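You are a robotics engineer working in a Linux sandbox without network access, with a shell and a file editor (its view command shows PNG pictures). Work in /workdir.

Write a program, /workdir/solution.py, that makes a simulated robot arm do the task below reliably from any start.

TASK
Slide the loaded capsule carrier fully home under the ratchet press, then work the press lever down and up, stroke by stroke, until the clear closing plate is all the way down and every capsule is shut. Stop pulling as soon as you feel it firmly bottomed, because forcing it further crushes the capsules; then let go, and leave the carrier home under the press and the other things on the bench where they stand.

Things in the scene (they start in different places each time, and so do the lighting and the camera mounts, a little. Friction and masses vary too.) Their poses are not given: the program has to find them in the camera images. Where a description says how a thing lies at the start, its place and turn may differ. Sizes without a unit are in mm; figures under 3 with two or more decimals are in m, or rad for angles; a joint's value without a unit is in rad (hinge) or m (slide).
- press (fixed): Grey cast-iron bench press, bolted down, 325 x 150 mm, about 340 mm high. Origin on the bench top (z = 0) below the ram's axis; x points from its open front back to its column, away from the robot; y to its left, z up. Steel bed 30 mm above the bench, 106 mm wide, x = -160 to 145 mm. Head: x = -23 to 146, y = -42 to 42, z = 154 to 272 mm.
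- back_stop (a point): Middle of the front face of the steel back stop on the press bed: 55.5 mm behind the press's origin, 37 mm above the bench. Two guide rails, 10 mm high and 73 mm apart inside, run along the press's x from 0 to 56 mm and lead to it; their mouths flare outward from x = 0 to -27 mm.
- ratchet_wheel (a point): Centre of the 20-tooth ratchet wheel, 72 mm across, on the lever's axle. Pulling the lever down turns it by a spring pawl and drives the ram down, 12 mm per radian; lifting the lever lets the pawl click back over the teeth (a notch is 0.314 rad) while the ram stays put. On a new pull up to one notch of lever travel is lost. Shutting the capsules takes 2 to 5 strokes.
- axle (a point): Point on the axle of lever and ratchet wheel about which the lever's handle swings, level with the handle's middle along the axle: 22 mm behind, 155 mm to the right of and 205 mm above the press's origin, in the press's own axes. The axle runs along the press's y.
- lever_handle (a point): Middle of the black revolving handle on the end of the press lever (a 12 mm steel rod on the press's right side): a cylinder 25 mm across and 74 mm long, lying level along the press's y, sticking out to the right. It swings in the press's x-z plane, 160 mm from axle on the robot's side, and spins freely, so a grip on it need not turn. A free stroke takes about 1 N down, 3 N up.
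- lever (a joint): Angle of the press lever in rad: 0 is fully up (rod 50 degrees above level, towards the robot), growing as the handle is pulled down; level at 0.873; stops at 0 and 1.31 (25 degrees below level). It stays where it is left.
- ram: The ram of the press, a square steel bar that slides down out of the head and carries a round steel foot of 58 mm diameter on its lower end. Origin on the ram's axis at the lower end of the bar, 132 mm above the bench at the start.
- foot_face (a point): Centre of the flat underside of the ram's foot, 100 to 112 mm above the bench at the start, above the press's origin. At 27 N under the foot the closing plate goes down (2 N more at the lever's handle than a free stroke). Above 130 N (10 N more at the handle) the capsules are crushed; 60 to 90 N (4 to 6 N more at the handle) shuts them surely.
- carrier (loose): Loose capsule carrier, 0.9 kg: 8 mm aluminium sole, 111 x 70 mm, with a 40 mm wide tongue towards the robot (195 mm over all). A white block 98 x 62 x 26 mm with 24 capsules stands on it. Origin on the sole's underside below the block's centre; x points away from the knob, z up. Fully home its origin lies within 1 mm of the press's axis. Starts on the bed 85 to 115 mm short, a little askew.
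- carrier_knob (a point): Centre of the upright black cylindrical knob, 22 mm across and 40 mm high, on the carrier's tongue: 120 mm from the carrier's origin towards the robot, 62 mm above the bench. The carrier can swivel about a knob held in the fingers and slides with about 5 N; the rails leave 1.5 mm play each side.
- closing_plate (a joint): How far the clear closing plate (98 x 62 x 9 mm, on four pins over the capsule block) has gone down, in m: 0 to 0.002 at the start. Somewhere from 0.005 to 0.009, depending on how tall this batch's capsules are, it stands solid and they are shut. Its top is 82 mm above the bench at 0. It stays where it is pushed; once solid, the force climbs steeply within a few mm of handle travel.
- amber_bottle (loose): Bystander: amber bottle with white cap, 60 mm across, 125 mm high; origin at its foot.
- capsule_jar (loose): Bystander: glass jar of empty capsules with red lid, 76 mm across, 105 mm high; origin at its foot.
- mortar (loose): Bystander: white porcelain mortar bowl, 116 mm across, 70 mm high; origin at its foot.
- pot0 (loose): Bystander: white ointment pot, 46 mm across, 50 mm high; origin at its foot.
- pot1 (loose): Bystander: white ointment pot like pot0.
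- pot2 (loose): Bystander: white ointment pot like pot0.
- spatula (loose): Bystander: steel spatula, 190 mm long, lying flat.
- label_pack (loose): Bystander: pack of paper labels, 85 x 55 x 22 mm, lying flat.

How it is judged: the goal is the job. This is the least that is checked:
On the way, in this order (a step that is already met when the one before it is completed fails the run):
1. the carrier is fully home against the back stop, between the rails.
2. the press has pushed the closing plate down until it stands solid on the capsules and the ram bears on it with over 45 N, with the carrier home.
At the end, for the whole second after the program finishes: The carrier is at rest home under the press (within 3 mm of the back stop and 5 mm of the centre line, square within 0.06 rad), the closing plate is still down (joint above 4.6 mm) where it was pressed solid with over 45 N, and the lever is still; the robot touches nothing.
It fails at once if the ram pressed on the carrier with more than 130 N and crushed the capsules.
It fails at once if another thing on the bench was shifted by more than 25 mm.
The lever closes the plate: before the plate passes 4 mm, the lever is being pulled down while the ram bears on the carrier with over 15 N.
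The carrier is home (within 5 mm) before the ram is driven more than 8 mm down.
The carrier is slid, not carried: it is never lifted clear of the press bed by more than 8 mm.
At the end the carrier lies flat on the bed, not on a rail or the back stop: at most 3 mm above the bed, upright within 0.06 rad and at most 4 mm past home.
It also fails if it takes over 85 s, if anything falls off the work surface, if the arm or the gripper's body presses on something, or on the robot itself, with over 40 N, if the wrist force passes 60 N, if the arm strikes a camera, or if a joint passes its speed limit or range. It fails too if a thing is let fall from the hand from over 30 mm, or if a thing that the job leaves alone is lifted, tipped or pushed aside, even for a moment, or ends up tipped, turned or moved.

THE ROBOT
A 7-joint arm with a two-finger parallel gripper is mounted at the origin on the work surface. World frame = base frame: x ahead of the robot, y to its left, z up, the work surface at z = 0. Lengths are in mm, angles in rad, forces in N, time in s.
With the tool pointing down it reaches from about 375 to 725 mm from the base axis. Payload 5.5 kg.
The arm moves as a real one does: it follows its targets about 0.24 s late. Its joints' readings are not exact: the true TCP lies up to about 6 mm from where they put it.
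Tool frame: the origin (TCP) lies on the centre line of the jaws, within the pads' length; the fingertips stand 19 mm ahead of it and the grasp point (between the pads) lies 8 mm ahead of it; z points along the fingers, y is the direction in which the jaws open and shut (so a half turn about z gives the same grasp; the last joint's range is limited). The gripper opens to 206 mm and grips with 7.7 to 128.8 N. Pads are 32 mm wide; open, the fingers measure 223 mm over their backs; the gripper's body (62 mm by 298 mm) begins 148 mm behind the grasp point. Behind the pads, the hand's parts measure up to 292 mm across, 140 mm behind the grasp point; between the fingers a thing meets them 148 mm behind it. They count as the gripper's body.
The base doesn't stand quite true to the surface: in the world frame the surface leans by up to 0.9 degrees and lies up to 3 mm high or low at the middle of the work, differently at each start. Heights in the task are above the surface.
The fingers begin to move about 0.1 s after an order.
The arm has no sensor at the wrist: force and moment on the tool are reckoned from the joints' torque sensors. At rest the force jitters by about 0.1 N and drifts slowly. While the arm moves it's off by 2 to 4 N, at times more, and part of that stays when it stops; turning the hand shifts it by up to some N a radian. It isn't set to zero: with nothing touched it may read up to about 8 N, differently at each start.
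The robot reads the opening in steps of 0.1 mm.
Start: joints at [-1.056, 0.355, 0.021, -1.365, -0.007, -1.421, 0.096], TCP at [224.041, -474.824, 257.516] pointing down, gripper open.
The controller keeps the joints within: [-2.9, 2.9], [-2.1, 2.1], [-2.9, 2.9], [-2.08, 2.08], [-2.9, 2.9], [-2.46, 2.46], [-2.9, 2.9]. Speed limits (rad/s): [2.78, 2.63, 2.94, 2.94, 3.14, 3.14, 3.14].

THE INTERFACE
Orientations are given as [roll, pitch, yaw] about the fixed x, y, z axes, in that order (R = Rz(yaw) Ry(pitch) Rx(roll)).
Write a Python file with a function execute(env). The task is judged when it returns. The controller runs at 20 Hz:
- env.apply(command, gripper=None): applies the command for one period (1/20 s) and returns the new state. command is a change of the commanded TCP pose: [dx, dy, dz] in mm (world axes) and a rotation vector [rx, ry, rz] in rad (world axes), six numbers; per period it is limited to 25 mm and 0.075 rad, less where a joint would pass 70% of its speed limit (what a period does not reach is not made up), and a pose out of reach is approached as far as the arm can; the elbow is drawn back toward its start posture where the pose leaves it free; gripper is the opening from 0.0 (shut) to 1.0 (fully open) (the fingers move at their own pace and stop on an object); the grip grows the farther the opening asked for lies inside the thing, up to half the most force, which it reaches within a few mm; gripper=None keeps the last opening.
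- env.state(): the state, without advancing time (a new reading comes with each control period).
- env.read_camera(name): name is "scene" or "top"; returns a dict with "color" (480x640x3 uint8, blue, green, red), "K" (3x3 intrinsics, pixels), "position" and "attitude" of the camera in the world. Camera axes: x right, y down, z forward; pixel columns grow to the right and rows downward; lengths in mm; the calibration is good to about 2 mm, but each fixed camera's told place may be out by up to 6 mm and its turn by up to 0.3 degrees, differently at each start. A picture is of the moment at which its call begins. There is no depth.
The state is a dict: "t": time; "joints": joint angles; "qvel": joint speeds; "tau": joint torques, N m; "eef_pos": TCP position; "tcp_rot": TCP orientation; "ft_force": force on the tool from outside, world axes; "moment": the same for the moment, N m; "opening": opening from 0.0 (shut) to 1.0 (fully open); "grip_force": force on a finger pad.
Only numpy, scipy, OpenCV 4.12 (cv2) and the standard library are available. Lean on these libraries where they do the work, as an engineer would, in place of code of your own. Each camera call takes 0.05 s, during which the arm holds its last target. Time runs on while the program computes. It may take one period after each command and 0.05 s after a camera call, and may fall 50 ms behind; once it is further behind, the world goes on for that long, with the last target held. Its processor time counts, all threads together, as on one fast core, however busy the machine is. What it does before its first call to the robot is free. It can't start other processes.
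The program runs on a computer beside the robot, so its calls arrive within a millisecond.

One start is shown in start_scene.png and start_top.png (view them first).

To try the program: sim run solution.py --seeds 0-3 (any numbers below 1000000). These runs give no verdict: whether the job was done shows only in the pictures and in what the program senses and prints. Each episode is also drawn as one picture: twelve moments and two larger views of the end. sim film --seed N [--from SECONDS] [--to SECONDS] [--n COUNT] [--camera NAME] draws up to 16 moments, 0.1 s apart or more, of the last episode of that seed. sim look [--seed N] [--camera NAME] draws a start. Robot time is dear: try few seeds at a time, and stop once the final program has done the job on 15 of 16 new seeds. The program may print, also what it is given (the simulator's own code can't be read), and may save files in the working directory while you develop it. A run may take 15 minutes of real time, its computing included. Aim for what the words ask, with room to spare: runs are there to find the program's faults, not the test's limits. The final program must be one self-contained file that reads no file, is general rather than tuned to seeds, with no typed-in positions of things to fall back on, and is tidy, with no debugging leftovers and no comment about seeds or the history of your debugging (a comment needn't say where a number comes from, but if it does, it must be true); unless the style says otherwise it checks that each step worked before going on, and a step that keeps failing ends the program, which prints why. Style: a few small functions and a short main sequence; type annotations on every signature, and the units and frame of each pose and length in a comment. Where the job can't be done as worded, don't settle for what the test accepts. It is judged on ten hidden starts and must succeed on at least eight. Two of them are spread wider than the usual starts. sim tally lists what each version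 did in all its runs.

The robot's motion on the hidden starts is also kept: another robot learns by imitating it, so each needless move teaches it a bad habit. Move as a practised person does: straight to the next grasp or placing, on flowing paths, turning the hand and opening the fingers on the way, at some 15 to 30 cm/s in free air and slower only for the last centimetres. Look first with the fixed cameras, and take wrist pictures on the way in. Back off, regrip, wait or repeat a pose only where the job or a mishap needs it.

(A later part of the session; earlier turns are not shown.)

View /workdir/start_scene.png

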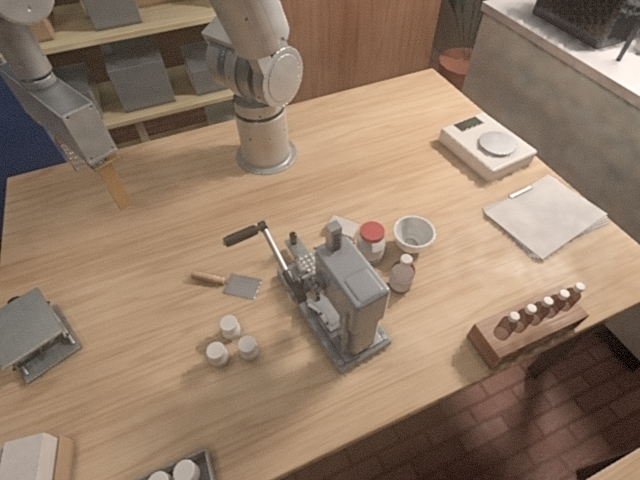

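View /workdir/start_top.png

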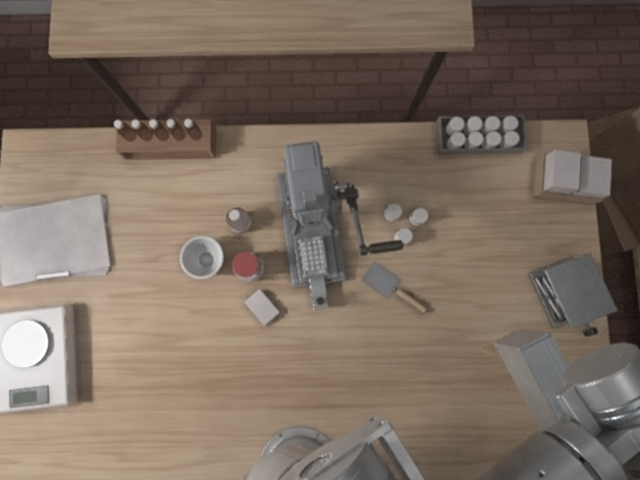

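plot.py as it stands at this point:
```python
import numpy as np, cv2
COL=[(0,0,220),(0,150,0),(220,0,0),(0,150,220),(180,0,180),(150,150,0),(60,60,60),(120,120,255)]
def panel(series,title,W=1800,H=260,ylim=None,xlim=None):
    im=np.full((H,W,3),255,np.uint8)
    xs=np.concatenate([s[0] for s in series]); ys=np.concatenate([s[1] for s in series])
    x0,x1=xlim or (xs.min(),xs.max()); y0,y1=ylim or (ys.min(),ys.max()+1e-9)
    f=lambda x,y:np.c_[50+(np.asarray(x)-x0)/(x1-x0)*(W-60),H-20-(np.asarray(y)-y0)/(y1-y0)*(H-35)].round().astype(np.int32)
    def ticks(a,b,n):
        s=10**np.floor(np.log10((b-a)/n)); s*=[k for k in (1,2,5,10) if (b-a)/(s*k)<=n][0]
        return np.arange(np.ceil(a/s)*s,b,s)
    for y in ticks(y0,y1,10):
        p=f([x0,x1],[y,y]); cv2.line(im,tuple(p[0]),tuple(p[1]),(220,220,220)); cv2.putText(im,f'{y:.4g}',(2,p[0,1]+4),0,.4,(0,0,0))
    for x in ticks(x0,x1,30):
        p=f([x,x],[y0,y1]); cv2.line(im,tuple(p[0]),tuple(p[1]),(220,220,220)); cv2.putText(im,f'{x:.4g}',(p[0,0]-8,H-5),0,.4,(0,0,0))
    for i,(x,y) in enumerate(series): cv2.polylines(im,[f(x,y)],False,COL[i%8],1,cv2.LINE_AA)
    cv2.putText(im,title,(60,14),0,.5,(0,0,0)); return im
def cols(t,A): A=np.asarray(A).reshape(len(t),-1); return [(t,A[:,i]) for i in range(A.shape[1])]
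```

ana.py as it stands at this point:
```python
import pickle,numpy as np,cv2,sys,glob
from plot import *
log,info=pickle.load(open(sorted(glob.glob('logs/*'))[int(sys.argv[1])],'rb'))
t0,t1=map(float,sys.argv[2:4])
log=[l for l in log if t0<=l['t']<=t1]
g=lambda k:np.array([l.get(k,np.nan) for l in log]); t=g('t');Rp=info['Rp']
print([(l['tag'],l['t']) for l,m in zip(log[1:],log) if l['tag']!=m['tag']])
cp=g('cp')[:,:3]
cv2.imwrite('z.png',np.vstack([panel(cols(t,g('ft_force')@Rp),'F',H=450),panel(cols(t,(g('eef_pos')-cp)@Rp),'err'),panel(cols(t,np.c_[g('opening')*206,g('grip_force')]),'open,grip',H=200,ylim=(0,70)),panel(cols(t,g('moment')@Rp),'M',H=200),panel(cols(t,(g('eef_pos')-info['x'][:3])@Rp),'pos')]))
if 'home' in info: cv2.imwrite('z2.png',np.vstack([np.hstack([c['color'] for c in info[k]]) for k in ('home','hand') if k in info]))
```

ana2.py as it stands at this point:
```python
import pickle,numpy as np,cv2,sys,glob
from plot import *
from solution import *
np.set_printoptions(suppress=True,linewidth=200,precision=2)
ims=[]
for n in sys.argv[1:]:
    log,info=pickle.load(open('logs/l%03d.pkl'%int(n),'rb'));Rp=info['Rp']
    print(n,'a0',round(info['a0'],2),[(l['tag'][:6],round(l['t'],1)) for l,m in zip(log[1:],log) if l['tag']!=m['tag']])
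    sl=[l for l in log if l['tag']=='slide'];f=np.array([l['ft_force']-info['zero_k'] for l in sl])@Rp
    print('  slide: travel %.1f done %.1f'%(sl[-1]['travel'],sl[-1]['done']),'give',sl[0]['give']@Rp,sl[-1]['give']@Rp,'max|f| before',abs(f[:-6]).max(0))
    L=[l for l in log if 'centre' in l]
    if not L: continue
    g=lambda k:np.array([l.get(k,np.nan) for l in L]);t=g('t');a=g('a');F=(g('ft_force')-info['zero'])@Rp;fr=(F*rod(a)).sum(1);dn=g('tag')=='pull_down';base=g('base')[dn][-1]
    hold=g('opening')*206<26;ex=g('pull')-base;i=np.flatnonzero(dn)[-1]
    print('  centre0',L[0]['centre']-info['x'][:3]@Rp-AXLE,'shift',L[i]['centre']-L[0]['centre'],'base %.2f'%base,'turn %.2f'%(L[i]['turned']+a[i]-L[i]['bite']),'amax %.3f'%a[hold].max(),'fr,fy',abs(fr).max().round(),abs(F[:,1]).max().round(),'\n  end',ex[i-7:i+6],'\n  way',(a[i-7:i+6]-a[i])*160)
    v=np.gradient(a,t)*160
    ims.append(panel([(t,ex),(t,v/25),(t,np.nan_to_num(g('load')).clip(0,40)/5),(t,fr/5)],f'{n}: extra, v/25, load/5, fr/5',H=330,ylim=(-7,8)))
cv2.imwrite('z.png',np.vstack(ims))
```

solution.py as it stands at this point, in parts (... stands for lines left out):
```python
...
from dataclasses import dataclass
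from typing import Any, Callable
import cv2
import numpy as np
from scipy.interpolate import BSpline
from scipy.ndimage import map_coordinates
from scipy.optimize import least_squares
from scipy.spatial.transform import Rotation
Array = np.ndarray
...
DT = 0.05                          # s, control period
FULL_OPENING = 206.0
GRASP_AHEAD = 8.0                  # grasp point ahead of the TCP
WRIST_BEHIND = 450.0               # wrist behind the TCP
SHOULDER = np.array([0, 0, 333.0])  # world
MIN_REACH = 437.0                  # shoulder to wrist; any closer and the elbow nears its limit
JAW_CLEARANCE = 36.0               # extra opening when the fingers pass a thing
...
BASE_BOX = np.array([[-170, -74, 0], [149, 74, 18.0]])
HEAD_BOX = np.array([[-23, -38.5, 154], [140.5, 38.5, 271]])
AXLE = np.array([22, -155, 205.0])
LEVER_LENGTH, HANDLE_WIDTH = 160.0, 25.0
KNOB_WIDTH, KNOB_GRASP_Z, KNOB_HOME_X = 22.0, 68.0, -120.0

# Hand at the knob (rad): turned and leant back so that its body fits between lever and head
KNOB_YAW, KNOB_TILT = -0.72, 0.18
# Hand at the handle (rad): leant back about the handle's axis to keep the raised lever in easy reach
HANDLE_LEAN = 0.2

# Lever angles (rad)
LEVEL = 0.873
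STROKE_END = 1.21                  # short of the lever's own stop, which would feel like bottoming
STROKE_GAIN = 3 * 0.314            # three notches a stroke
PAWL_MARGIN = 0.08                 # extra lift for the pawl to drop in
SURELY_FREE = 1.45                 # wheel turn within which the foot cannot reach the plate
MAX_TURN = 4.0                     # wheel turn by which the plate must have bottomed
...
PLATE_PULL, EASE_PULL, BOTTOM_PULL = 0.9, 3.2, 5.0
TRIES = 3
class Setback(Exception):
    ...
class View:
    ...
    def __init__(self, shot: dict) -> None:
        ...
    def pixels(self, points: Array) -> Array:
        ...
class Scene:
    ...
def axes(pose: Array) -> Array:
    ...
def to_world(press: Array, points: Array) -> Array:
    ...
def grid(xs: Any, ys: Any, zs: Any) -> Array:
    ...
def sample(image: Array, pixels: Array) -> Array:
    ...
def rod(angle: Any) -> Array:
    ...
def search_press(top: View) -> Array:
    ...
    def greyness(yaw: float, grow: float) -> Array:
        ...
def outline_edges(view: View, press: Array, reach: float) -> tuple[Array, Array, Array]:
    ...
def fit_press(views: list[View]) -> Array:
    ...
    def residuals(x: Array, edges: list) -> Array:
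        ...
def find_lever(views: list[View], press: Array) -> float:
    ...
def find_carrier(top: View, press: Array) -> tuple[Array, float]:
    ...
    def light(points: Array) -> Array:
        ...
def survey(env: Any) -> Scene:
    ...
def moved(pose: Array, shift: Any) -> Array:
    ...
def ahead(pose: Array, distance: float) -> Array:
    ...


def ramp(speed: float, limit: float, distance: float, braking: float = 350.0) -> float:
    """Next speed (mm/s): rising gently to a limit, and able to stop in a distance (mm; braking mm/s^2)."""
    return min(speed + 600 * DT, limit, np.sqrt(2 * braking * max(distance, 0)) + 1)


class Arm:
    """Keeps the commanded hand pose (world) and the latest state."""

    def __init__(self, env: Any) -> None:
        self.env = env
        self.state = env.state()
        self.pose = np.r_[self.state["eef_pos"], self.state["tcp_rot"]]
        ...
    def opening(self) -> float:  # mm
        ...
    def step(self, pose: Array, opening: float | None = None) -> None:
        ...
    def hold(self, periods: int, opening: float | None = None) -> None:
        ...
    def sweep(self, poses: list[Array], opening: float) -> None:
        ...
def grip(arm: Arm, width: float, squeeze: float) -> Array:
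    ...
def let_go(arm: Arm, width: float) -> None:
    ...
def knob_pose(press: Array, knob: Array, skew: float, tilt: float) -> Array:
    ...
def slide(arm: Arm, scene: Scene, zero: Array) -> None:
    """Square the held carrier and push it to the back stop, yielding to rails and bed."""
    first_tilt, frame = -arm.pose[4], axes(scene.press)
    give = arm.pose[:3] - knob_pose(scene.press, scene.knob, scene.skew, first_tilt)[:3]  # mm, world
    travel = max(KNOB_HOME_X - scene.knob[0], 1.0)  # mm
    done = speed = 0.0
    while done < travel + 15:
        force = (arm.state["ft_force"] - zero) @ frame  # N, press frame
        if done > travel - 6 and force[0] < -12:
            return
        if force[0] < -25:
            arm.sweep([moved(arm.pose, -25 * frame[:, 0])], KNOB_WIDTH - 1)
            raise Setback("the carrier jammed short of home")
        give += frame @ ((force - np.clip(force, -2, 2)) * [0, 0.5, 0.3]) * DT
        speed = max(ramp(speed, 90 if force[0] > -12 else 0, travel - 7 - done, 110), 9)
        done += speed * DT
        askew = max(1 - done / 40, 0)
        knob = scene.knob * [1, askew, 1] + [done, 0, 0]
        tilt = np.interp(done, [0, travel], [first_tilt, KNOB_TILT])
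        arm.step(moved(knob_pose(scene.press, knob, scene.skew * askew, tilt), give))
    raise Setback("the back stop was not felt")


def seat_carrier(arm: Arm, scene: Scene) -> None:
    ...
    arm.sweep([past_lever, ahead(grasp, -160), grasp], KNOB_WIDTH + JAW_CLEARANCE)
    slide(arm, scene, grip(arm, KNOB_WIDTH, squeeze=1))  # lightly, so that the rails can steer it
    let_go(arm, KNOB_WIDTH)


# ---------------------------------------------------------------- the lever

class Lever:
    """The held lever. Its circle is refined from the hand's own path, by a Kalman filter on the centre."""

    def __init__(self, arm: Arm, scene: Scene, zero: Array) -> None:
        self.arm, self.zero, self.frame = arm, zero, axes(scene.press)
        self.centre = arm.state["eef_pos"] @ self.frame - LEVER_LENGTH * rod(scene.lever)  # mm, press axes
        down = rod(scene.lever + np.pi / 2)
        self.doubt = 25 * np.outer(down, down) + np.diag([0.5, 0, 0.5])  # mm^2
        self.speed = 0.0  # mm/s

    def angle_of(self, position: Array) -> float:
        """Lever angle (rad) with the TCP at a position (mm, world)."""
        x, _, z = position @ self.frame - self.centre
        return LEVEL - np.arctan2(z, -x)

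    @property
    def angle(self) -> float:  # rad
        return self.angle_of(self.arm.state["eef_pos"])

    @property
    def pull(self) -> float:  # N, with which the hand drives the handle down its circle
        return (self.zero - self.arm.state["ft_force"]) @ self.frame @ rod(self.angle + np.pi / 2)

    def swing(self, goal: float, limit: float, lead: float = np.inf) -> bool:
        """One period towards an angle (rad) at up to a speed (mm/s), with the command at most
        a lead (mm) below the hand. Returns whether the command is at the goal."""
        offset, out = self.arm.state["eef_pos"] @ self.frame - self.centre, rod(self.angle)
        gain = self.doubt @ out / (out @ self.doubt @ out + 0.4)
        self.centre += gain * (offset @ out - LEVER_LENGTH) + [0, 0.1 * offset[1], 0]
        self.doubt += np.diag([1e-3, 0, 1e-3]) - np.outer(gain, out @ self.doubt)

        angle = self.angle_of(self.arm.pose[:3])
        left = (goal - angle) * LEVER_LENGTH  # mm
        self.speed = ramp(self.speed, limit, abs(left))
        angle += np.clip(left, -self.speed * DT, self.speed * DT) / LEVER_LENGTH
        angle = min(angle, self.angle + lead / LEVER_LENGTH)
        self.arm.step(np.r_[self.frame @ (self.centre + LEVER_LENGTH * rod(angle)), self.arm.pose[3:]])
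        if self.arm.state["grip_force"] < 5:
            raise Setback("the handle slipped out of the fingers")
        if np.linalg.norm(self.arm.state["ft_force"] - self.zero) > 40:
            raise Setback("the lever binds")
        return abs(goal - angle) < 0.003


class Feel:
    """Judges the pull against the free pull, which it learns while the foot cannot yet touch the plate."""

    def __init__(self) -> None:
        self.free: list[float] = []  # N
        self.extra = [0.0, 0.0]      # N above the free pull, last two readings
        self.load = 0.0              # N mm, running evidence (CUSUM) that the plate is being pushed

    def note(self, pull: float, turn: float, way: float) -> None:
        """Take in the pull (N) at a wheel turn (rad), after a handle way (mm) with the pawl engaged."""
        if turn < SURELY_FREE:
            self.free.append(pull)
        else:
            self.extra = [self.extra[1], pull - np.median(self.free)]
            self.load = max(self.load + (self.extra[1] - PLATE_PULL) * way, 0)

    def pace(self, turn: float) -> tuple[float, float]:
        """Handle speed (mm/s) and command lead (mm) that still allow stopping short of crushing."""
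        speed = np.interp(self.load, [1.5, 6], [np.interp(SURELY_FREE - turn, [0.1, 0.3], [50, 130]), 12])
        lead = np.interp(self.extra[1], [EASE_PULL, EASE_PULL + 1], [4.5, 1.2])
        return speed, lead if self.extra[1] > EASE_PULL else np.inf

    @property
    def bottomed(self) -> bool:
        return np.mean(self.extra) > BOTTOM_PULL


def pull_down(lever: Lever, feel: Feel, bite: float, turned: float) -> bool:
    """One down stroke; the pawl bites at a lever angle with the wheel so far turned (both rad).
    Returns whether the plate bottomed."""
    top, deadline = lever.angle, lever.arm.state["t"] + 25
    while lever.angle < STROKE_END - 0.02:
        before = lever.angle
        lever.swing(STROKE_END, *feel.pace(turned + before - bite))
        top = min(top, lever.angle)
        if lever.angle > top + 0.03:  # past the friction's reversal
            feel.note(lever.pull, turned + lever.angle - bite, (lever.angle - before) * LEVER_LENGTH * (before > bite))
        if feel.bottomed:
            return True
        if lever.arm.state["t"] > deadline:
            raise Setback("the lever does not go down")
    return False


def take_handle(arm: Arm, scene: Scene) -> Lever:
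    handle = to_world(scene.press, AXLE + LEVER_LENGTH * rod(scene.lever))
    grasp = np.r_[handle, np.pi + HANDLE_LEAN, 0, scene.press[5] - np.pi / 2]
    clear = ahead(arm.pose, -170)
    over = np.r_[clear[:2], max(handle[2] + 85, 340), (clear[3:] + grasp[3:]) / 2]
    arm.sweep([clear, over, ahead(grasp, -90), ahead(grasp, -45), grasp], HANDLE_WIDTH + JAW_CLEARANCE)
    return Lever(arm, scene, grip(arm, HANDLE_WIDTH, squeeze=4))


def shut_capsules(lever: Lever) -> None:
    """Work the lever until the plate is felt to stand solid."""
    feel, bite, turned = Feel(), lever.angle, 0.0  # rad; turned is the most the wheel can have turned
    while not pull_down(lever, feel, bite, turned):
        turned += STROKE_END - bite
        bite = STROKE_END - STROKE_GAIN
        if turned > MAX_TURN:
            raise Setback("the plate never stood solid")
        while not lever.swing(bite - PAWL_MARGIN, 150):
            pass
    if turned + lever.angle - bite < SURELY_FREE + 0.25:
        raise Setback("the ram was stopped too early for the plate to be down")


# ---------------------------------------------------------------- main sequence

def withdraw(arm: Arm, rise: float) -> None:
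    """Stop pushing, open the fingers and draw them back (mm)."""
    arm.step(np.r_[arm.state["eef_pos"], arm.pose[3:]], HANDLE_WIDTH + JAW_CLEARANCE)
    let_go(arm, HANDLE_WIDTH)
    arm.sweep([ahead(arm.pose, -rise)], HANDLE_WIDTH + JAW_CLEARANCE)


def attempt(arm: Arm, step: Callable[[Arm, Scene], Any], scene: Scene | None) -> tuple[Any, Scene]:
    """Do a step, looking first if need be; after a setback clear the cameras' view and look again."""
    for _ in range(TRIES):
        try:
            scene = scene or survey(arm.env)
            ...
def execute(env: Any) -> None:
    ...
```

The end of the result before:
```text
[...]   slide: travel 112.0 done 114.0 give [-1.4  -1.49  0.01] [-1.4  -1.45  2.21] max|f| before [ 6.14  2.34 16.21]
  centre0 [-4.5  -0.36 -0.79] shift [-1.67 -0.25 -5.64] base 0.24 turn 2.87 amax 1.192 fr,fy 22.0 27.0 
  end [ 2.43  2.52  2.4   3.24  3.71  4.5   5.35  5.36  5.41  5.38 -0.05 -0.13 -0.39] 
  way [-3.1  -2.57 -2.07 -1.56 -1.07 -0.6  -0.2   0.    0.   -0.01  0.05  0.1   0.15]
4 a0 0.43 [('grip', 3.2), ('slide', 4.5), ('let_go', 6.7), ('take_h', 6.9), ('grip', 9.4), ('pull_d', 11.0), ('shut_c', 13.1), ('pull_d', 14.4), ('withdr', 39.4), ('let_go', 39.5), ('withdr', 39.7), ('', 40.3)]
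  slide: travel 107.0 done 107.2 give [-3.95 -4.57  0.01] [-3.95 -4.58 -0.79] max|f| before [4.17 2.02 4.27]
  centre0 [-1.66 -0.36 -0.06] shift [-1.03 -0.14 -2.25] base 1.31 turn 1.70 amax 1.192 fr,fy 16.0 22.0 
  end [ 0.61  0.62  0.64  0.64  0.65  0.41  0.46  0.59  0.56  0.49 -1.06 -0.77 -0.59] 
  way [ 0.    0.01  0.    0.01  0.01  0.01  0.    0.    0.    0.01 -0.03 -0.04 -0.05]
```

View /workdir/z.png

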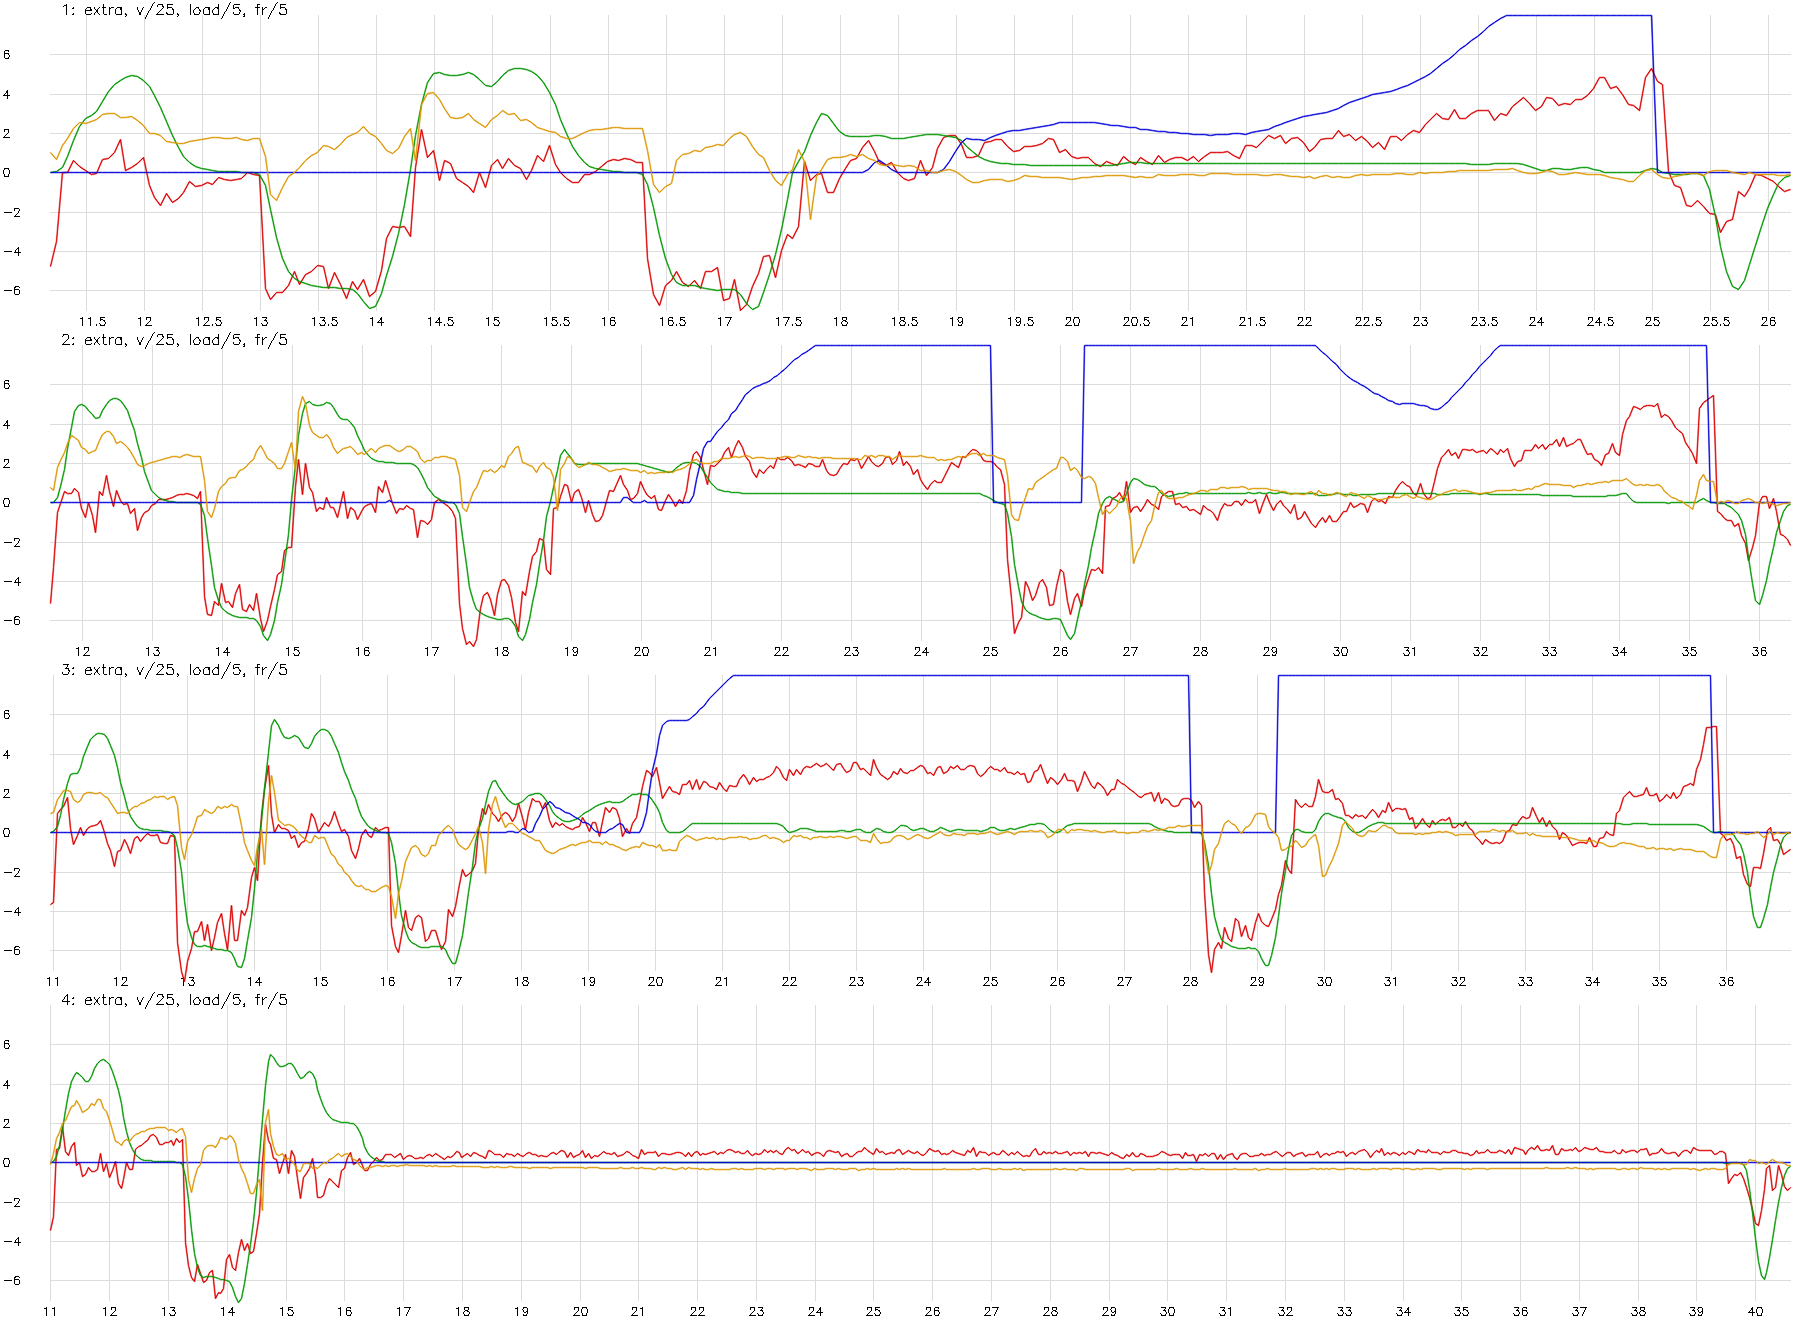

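```bash
cd /workdir; cat > ana.py <<'E'
import pickle,numpy as np,cv2,sys,glob
from plot import *
ims=[]
for spec in sys.argv[1:]:
    n,t0,t1=map(float,spec.split(','))
    log,info=pickle.load(open('logs/l%03d.pkl'%n,'rb'))
    log=[l for l in log if t0<=l['t']<=t1]
    g=lambda k:np.array([l.get(k,np.nan) for l in log]); t=g('t');Rp=info['Rp']
    cp=g('cp')[:,:3]
    ims+=[panel(cols(t,g('ft_force')@Rp),spec+' F',H=260),panel(cols(t,(g('eef_pos')-cp)@Rp),'err',ylim=(-8,8)),panel(cols(t,g('qvel')),'qvel',H=200)]
cv2.imwrite('z.png',np.vstack(ims))
E
python3 ana.py 4,9,42 2,17,37
```

View /workdir/z.png

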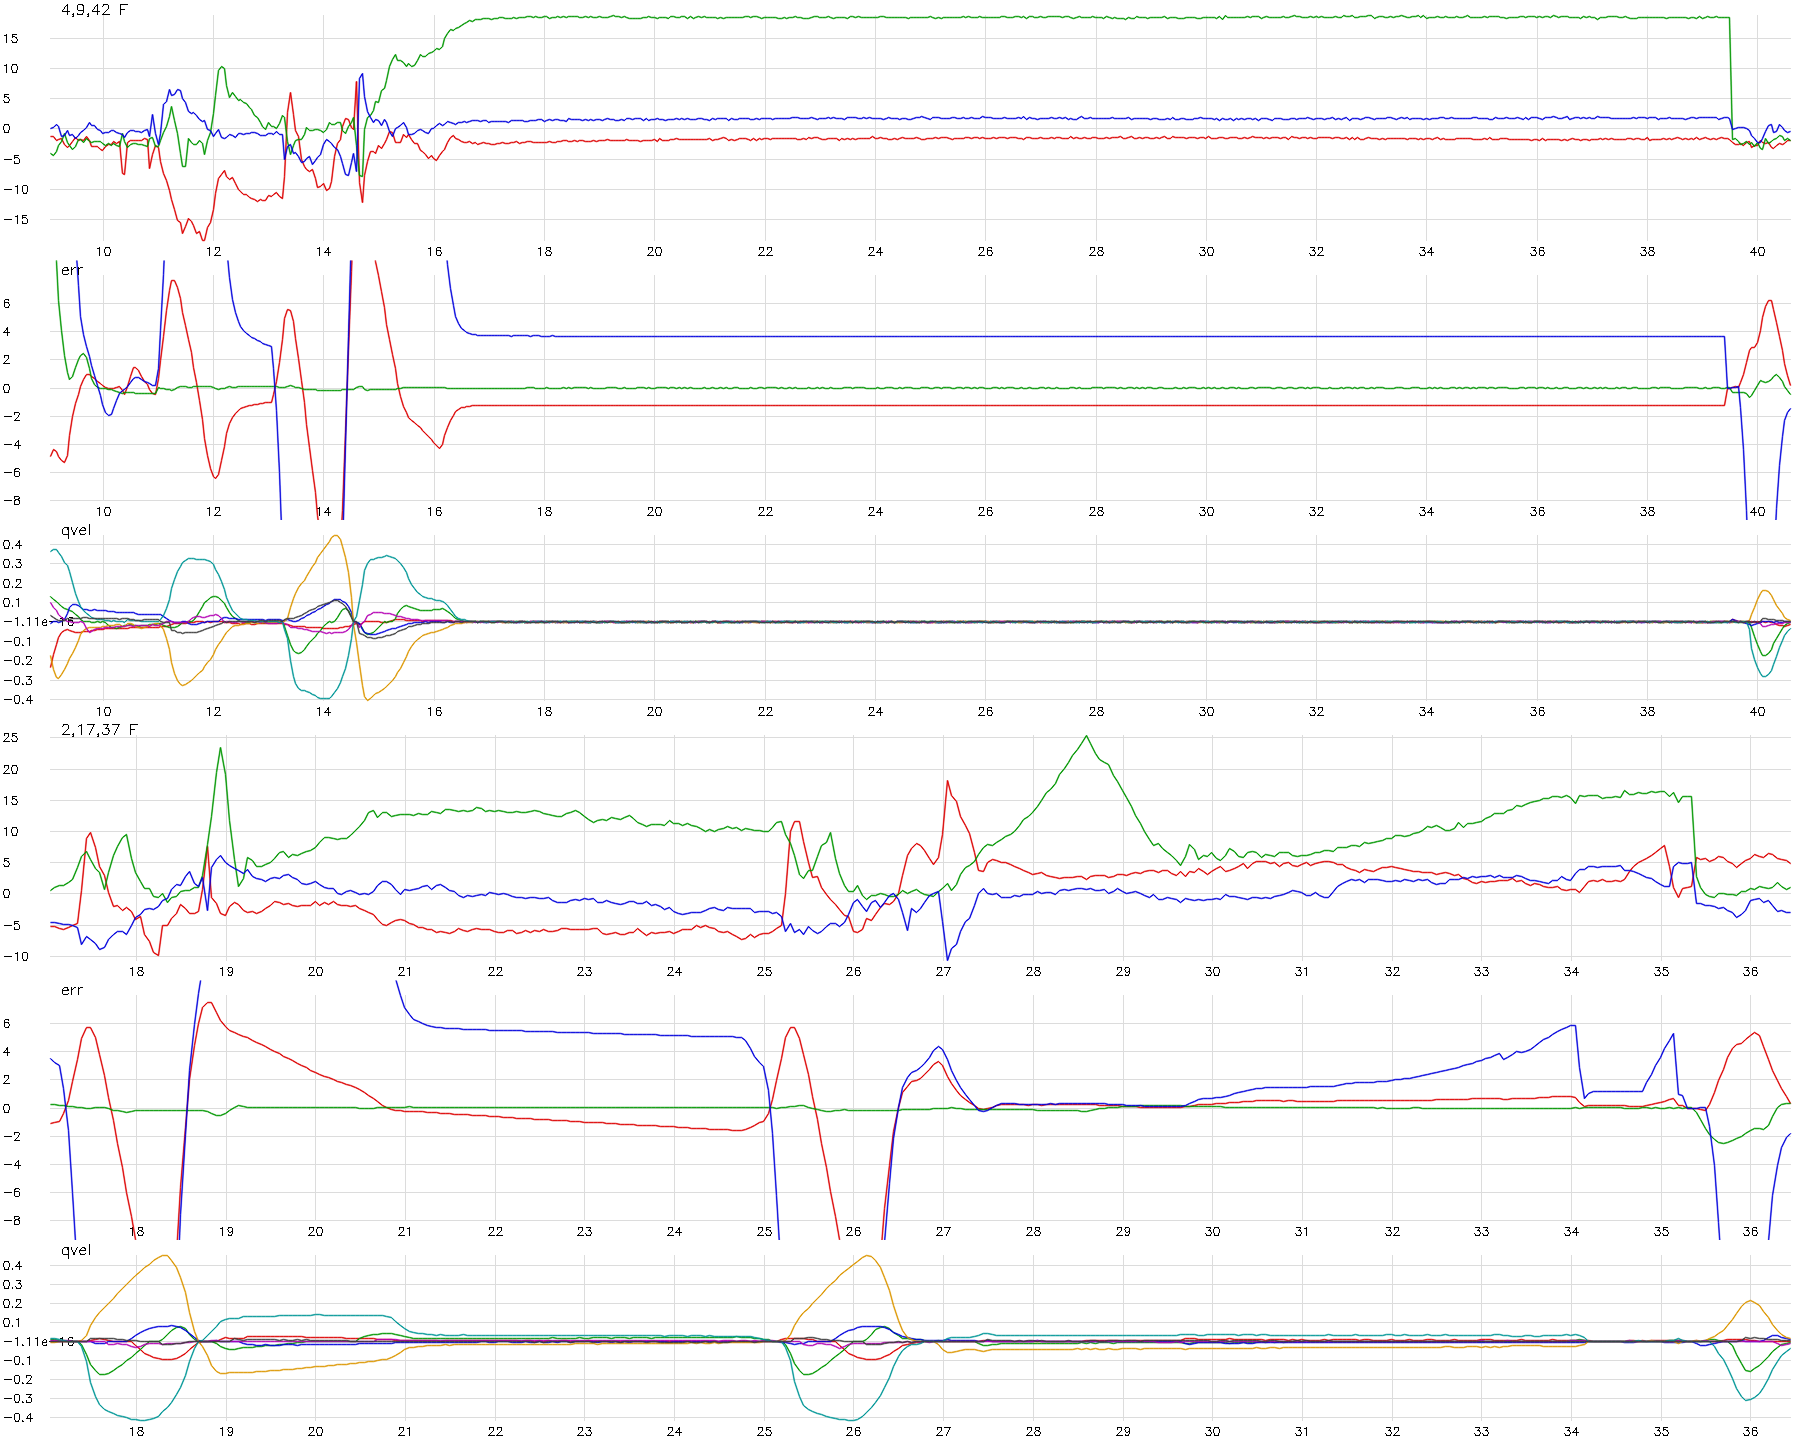

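```bash
cd /workdir; cat > ana3.py <<'E'
import pickle,numpy as np,cv2,sys
from plot import *
ims=[]
for n in sys.argv[1:]:
    log,info=pickle.load(open('logs/l%03d.pkl'%int(n),'rb'))
    L=[l for l in log if 'centre' in l];a=np.array([l['a'] for l in L]);p=np.array([l['pull'] for l in L]);t=np.array([l['t'] for l in L])
    hold=np.array([l['opening']*206<26 for l in L])
    dn=(np.diff(a,prepend=a[0])>-1e-3)&hold;idx=np.flatnonzero(dn);S=[s for s in np.split(idx,np.flatnonzero(np.diff(idx)>3)+1) if len(s)>8]
    base=[l['base'] for l in L if 'base' in l][-1]
    ims.append(panel([(a[s]*160,p[s]-base) for s in S],n+' extra vs handle mm (red,green,blue,orange,purple)',H=300,ylim=(-2.5,8),xlim=(20,200)))
cv2.imwrite('z.png',np.vstack(ims))
E
python3 ana3.py 1 2 3 4
```

View /workdir/z.png

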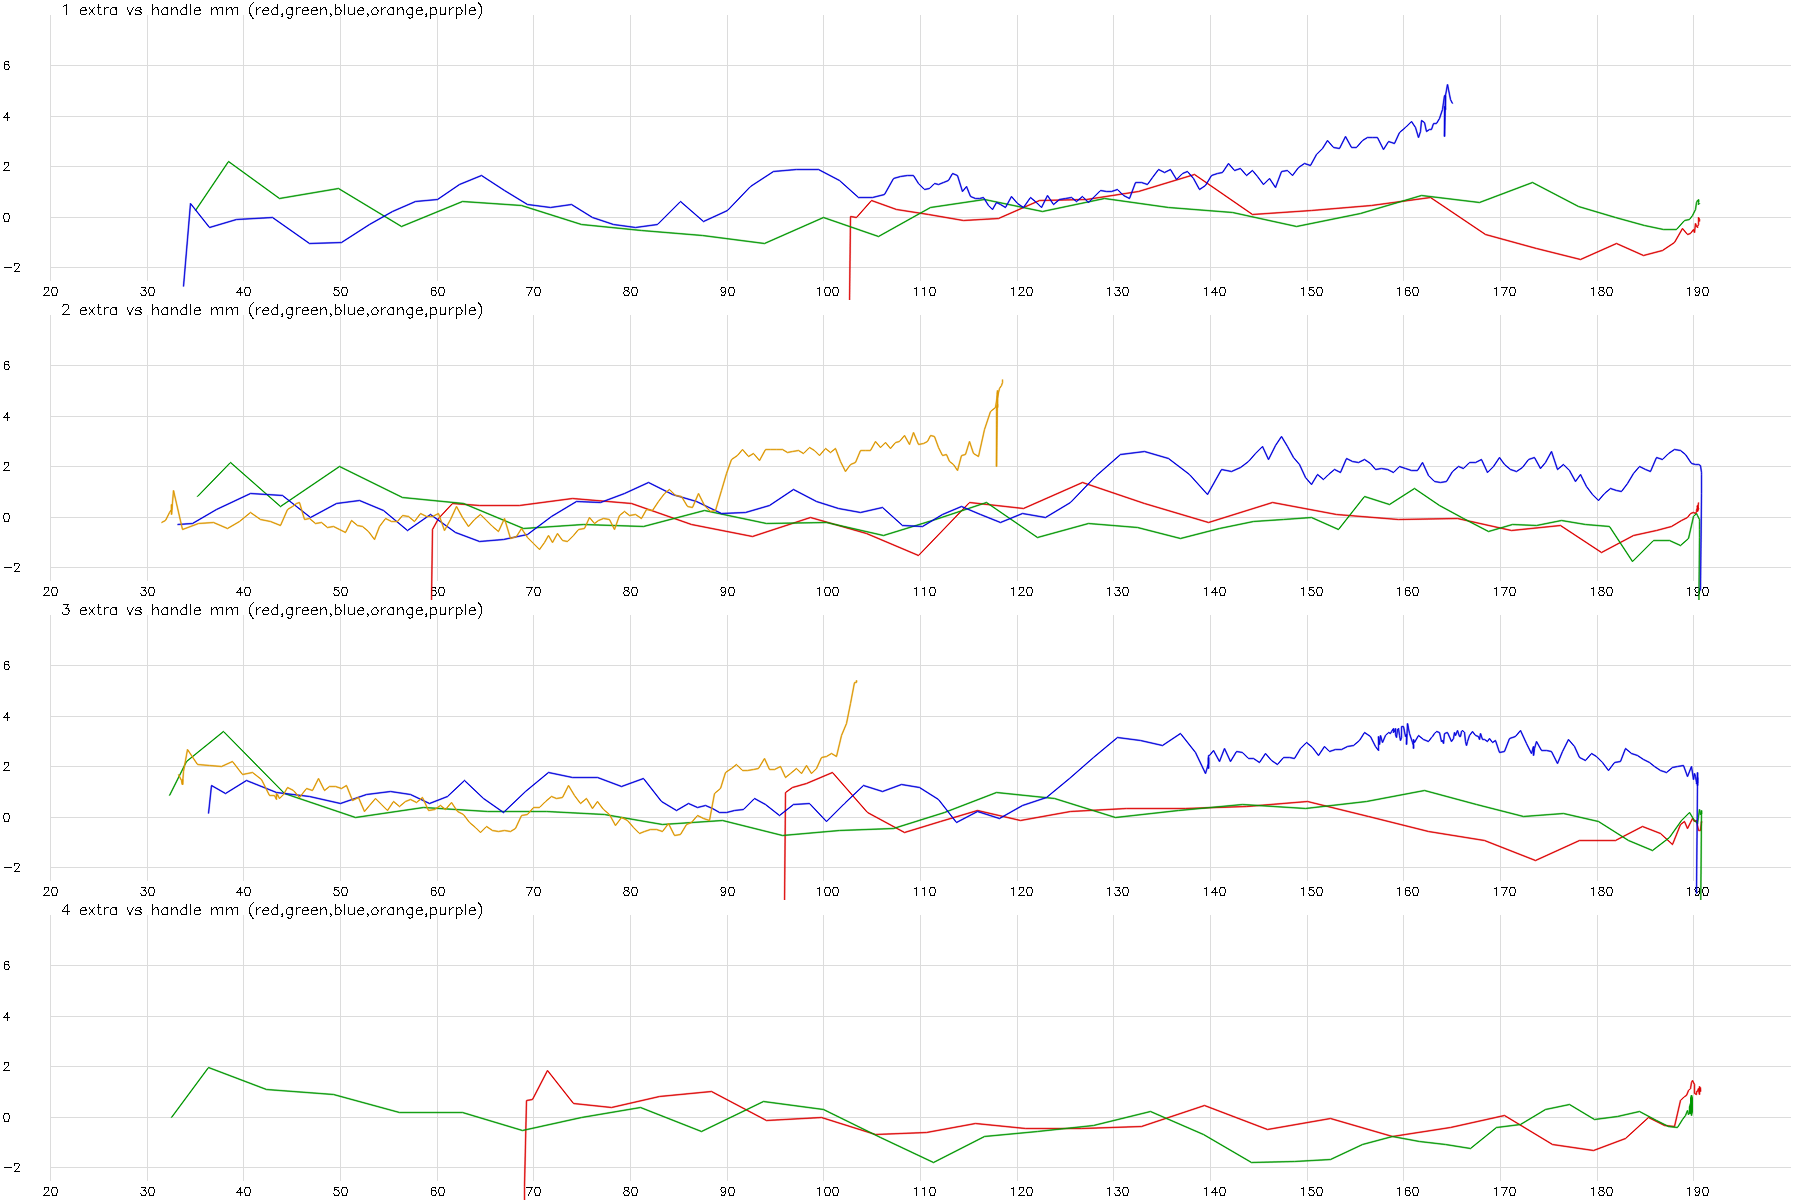

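```bash
cd /workdir; python3 - <<'E'
s=open('solution.py').read()
def rep(a,b):
    global s
    assert a in s,a
    s=s.replace(a,b)
i=s.index('# Lever angles (rad)');j=s.index('TRIES = 3')
s=s[:i]+'''# Lever and ratchet wheel (rad)
LEVEL = 0.873
STROKE_END = 1.21                  # short of the lever's own stop, which would feel like bottoming
STROKE_GAIN = 3 * 0.314            # three notches a stroke
PAWL_MARGIN = 0.11                 # extra lift for the pawl to drop in
OVERRUN = 0.035                    # aimed past a stroke's end, as joint friction holds the hand back
SURELY_FREE = 1.45                 # wheel turn within which the foot cannot reach the plate
MAX_STROKES = 7

# Handle speeds (mm/s)
LIFTING, FREE, SEEKING, CLOSING, EASING = 150.0, 130.0, 45.0, 13.0, 4.0

'''+s[j:]
i=s.index('class Lever:');j=s.index('def take_handle')
s=s[:i]+'''class Lever:
    """The held lever. Its circle is refined from the hand's own path, by a Kalman filter on the centre."""

    def __init__(self, arm: Arm, scene: Scene, zero: Array) -> None:
        self.arm, self.zero, self.frame = arm, zero, axes(scene.press)
        self.centre = arm.state["eef_pos"] @ self.frame - LEVER_LENGTH * rod(scene.lever)  # mm, press axes
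        down = rod(scene.lever + np.pi / 2)
        self.doubt = 25 * np.outer(down, down) + np.diag([0.5, 0, 0.5])  # mm^2
        self.give = np.zeros(2)  # mm yielded along the rod and along the handle
        self.speed = 0.0         # mm/s

    def angle_of(self, position: Array) -> float:
        """Lever angle (rad) with the TCP at a position (mm, world)."""
        x, _, z = position @ self.frame - self.centre
        return LEVEL - np.arctan2(z, -x)

    @property
    def angle(self) -> float:  # rad
        return self.angle_of(self.arm.state["eef_pos"])

    @property
    def force(self) -> Array:  # N, on the hand, press axes
        return (self.arm.state["ft_force"] - self.zero) @ self.frame

    @property
    def pull(self) -> float:  # N, with which the hand drives the handle down its circle
        return -self.force @ rod(self.angle + np.pi / 2)

    def swing(self, goal: float, limit: float) -> None:
        """One period towards a lever angle (rad) at up to a speed (mm/s)."""
        offset, out = self.arm.state["eef_pos"] @ self.frame - self.centre, rod(self.angle)
        gain = self.doubt @ out / (out @ self.doubt @ out + 0.4)
        self.centre += gain * (offset @ out - LEVER_LENGTH)
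        self.doubt += np.diag([1e-3, 0, 1e-3]) - np.outer(gain, out @ self.doubt)
        self.give += 0.25 * beyond(np.array([self.force @ out, self.force[1]]), 2) * DT

        angle = self.angle_of(self.arm.pose[:3])
        left = (goal - angle) * LEVER_LENGTH  # mm
        brake = 0.1 * max(self.speed - limit, 0)  # mm taken back, so that the lagging hand slows at once
        self.speed = ramp(self.speed, limit, abs(left))
        angle += (np.clip(left, -self.speed * DT, self.speed * DT) - brake) / LEVER_LENGTH
        radius = LEVER_LENGTH + self.give[0] + 0.007 * self.speed ** 2 / LEVER_LENGTH  # the lag cuts curves
        position = self.frame @ (self.centre + radius * rod(angle) + [0, self.give[1], 0])
        self.arm.step(np.r_[position, self.arm.pose[3:]])
        if self.arm.state["grip_force"] < 5:
            raise Setback("the handle slipped out of the fingers")
        if np.linalg.norm(self.force) > 40 or self.arm.state["t"] > 80:
            raise Setback("the lever binds")


class Feel:
    """Reads the pull on the down strokes. The reading wanders by a newton or so over centimetres,
    so it is judged both by its level above a free stroke's and by its rise over the last millimetres."""

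    def __init__(self) -> None:
        self.free: list[float] = []  # N, readings from before the foot can touch the plate
        self.load = 0.0              # N mm, running evidence (CUSUM) that the plate is being pushed
        self.new_stroke(0.0)

    def new_stroke(self, turn: float) -> None:
        """Begin a stroke with the wheel turned by at most so much (rad)."""
        self.turn = turn
        self.ways, self.extras = [-np.inf], [0.0]  # mm of handle travel past the pawl's bite; N above free

    def rise(self, span: float) -> float:
        """The latest pull over that of one to two spans (mm) earlier, in N."""
        earlier = self.ways[-1] - span * np.linspace(1, 2, 5)
        return self.extras[-1] - np.interp(earlier, self.ways[1:], self.extras[1:]).mean()

    def note(self, way: float, pull: float) -> None:
        """Take in the pull (N) at a handle travel past the pawl's bite (mm)."""
        gained = max(way, 0) - max(self.ways[-1], 0)
        if way <= self.ways[-1]:
            return
        self.turn += gained / LEVER_LENGTH
        sure = self.turn < SURELY_FREE
        if sure:
            self.free.append(pull)
        self.ways.append(way)
        self.extras.append(pull - np.median(self.free))
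        if not sure and gained and self.load < 15:  # beyond that the plate counts as met for good
            floor = 8 if self.rise(3.5) > 1.3 else 0
            self.load = max(self.load + (self.extras[-1] - 0.9) * gained, floor)

    @property
    def pace(self) -> float:
        """Handle speed (mm/s) from which the hand can still stop short of crushing."""
        if self.load and self.extras[-1] > 2.8 and self.rise(1.2) > 1.2:
            return EASING
        unloaded = np.interp(SURELY_FREE - self.turn, [-0.1, 0.15], [SEEKING, FREE])
        return np.interp(self.load, [1.5, 6], [unloaded, CLOSING])

    @property
    def bottomed(self) -> bool:
        extra = self.extras[-1]
        return extra > 7 or (self.turn > SURELY_FREE and extra > 4.5 and self.rise(3.5) > 3.2)


def pull_down(lever: Lever, feel: Feel, bite: float) -> bool:
    """One down stroke, in which the pawl bites at a lever angle (rad). Returns whether it bottomed."""
    top = lever.angle
    while lever.angle < STROKE_END and not feel.bottomed:
        lever.swing(STROKE_END + OVERRUN, feel.pace)
        top = min(top, lever.angle)
        if lever.angle > top + 0.03:  # past the friction's reversal
            feel.note((lever.angle - bite) * LEVER_LENGTH, lever.pull)
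    return feel.bottomed


def lift(lever: Lever) -> float:
    """One up stroke. Returns the lever angle (rad) at which the pawl will bite."""
    bite = lever.angle - STROKE_GAIN
    while lever.angle > bite - PAWL_MARGIN:
        lever.swing(bite - PAWL_MARGIN - OVERRUN, LIFTING)
        bite = max(bite, lever.angle - STROKE_GAIN)
    return bite


'''+s[j:]
i=s.index('def shut_capsules');j=s.index('# ---------------------------------------------------------------- main')
s=s[:i]+'''def shut_capsules(lever: Lever) -> None:
    """Work the lever until the plate is felt to stand solid."""
    feel, bite = Feel(), lever.angle
    for _ in range(MAX_STROKES):
        if pull_down(lever, feel, bite):
            if feel.turn < SURELY_FREE + 0.25:
                raise Setback("the ram was stopped too early for the plate to be down")
            return
        bite = lift(lever)
        feel.new_stroke()
    raise Setback("the plate never stood solid")


'''+s[j:]
rep('''        self.new_stroke(0.0)

    def new_stroke(self, turn: float) -> None:
        """Begin a stroke with the wheel turned by at most so much (rad)."""
        self.turn = turn
''','''        self.turn = 0.0              # rad, the most that the wheel can have turned
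        self.new_stroke()

    def new_stroke(self) -> None:
''')
rep('''class Arm:''','''def beyond(force: Array, band: float) -> Array:
    """The part of a force that lies outside a dead band (N)."""
    return force - np.clip(force, -band, band)


class Arm:''')
rep("((force - np.clip(force, -2, 2)) * [0, 0.5, 0.3])","(beyond(force, 2) * [0, 0.5, 0.3])")
rep("done > travel - 6 and","done > travel - 7 and")
rep('''    arm.step(np.r_[arm.state["eef_pos"], arm.pose[3:]], HANDLE_WIDTH + JAW_CLEARANCE)
    let_go(arm, HANDLE_WIDTH)
''','''    arm.step(np.r_[arm.state["eef_pos"] + [0, 0, 2], arm.pose[3:]], HANDLE_WIDTH + JAW_CLEARANCE)
    arm.hold(2)
''')
open('solution.py','w').write(s)
s=open('wrap.txt').read()
rep("turned=L['turned']","turn=L['feel'].turn")
open('wrap.txt','w').write(s)
s=open('ana2.py').read()
rep("(L[i]['turned']+a[i]-L[i]['bite'])","L[i]['turn']")
open('ana2.py','w').write(s)
E
cat > mc.py <<'E'
# offline 1-D Monte Carlo of the bottoming rule: lagging hand, wandering force error
import numpy as np,sys
from solution import *
def trial(rng,sig,K,step):
    a=rng.uniform(0,.7)*160;bite=a;true_bite=a+rng.uniform(0,50);p0=rng.uniform(0,2)
    touch=(rng.uniform(100,112)-82+p0)/.075;solid=touch+(rng.uniform(5,9)-p0)/.075
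    f=Feel();wheel=0;n=rng.normal()*sig;T=0;peak=0
    for k in range(7):
        cmd=a;v=0;q=[a,a];top=a
        while a<STROKE_END*160 and not f.bottomed:
            lim=f.pace;left=(STROKE_END+OVERRUN)*160-cmd;br=.1*max(v-lim,0);v=ramp(v,lim,abs(left));cmd+=min(left,v*DT)-br
            q.append(cmd);d=max((q.pop(0)-a)*.3,0);a+=d;T+=DT
            r=np.exp(-d/20);n=n*r+sig*np.sqrt(1-r*r)*rng.normal()
            w=wheel+max(a-true_bite,0);F=min(max(w-touch,0)*K,step)+max(w-solid,0)*K;peak=max(peak,F)
            F=min(F,max(a-true_bite,0)*K*2)
            if a>top+4.8:f.note(a-bite,F+n+.15*rng.normal())
        if f.bottomed:
            w+=max(d*1.9,0);return (min(max(w-touch,0)*K,step)+max(w-solid,0)*K)*13.33,T
        a+=d*2;wheel+=max(a-true_bite,0);bite=a-STROKE_GAIN*160;true_bite=bite+(50 if rng.random()<.1 else 0);a=bite-20;f.new_stroke();T+=1.6
    return 0,T
for sig,K,st in ((.7,1.45,2.1),(1.,1.45,2.1),(.7,2.,1.8),(.7,1.,2.4)):
    rng=np.random.default_rng(1);R=np.array([trial(rng,sig,K,st) for _ in range(500)])
    print(sig,K,st,'under',(R[:,0]<45).mean(),'crush',(R[:,0]>130).mean(),np.percentile(R[:,0],[1,10,50,90,99]).round(),'T',np.percentile(R[:,1],[10,50,90,100]).round())
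E
python3 mc.py
```

```text
0.7 1.45 2.1 under 0.0 crush 0.012 [ 81.  86.  98. 108. 136.] T [13. 18. 24. 38.]
1.0 1.45 2.1 under 0.012 crush 0.036 [ 28.  84.  99. 115. 182.] T [14. 19. 27. 39.]
0.7 2.0 1.8 under 0.0 crush 0.022 [ 89.  98. 109. 121. 167.] T [13. 18. 22. 40.]
0.7 1.0 2.4 under 0.0 crush 0.01 [ 67.  77.  85.  96. 121.] T [14. 18. 22. 34.]
```

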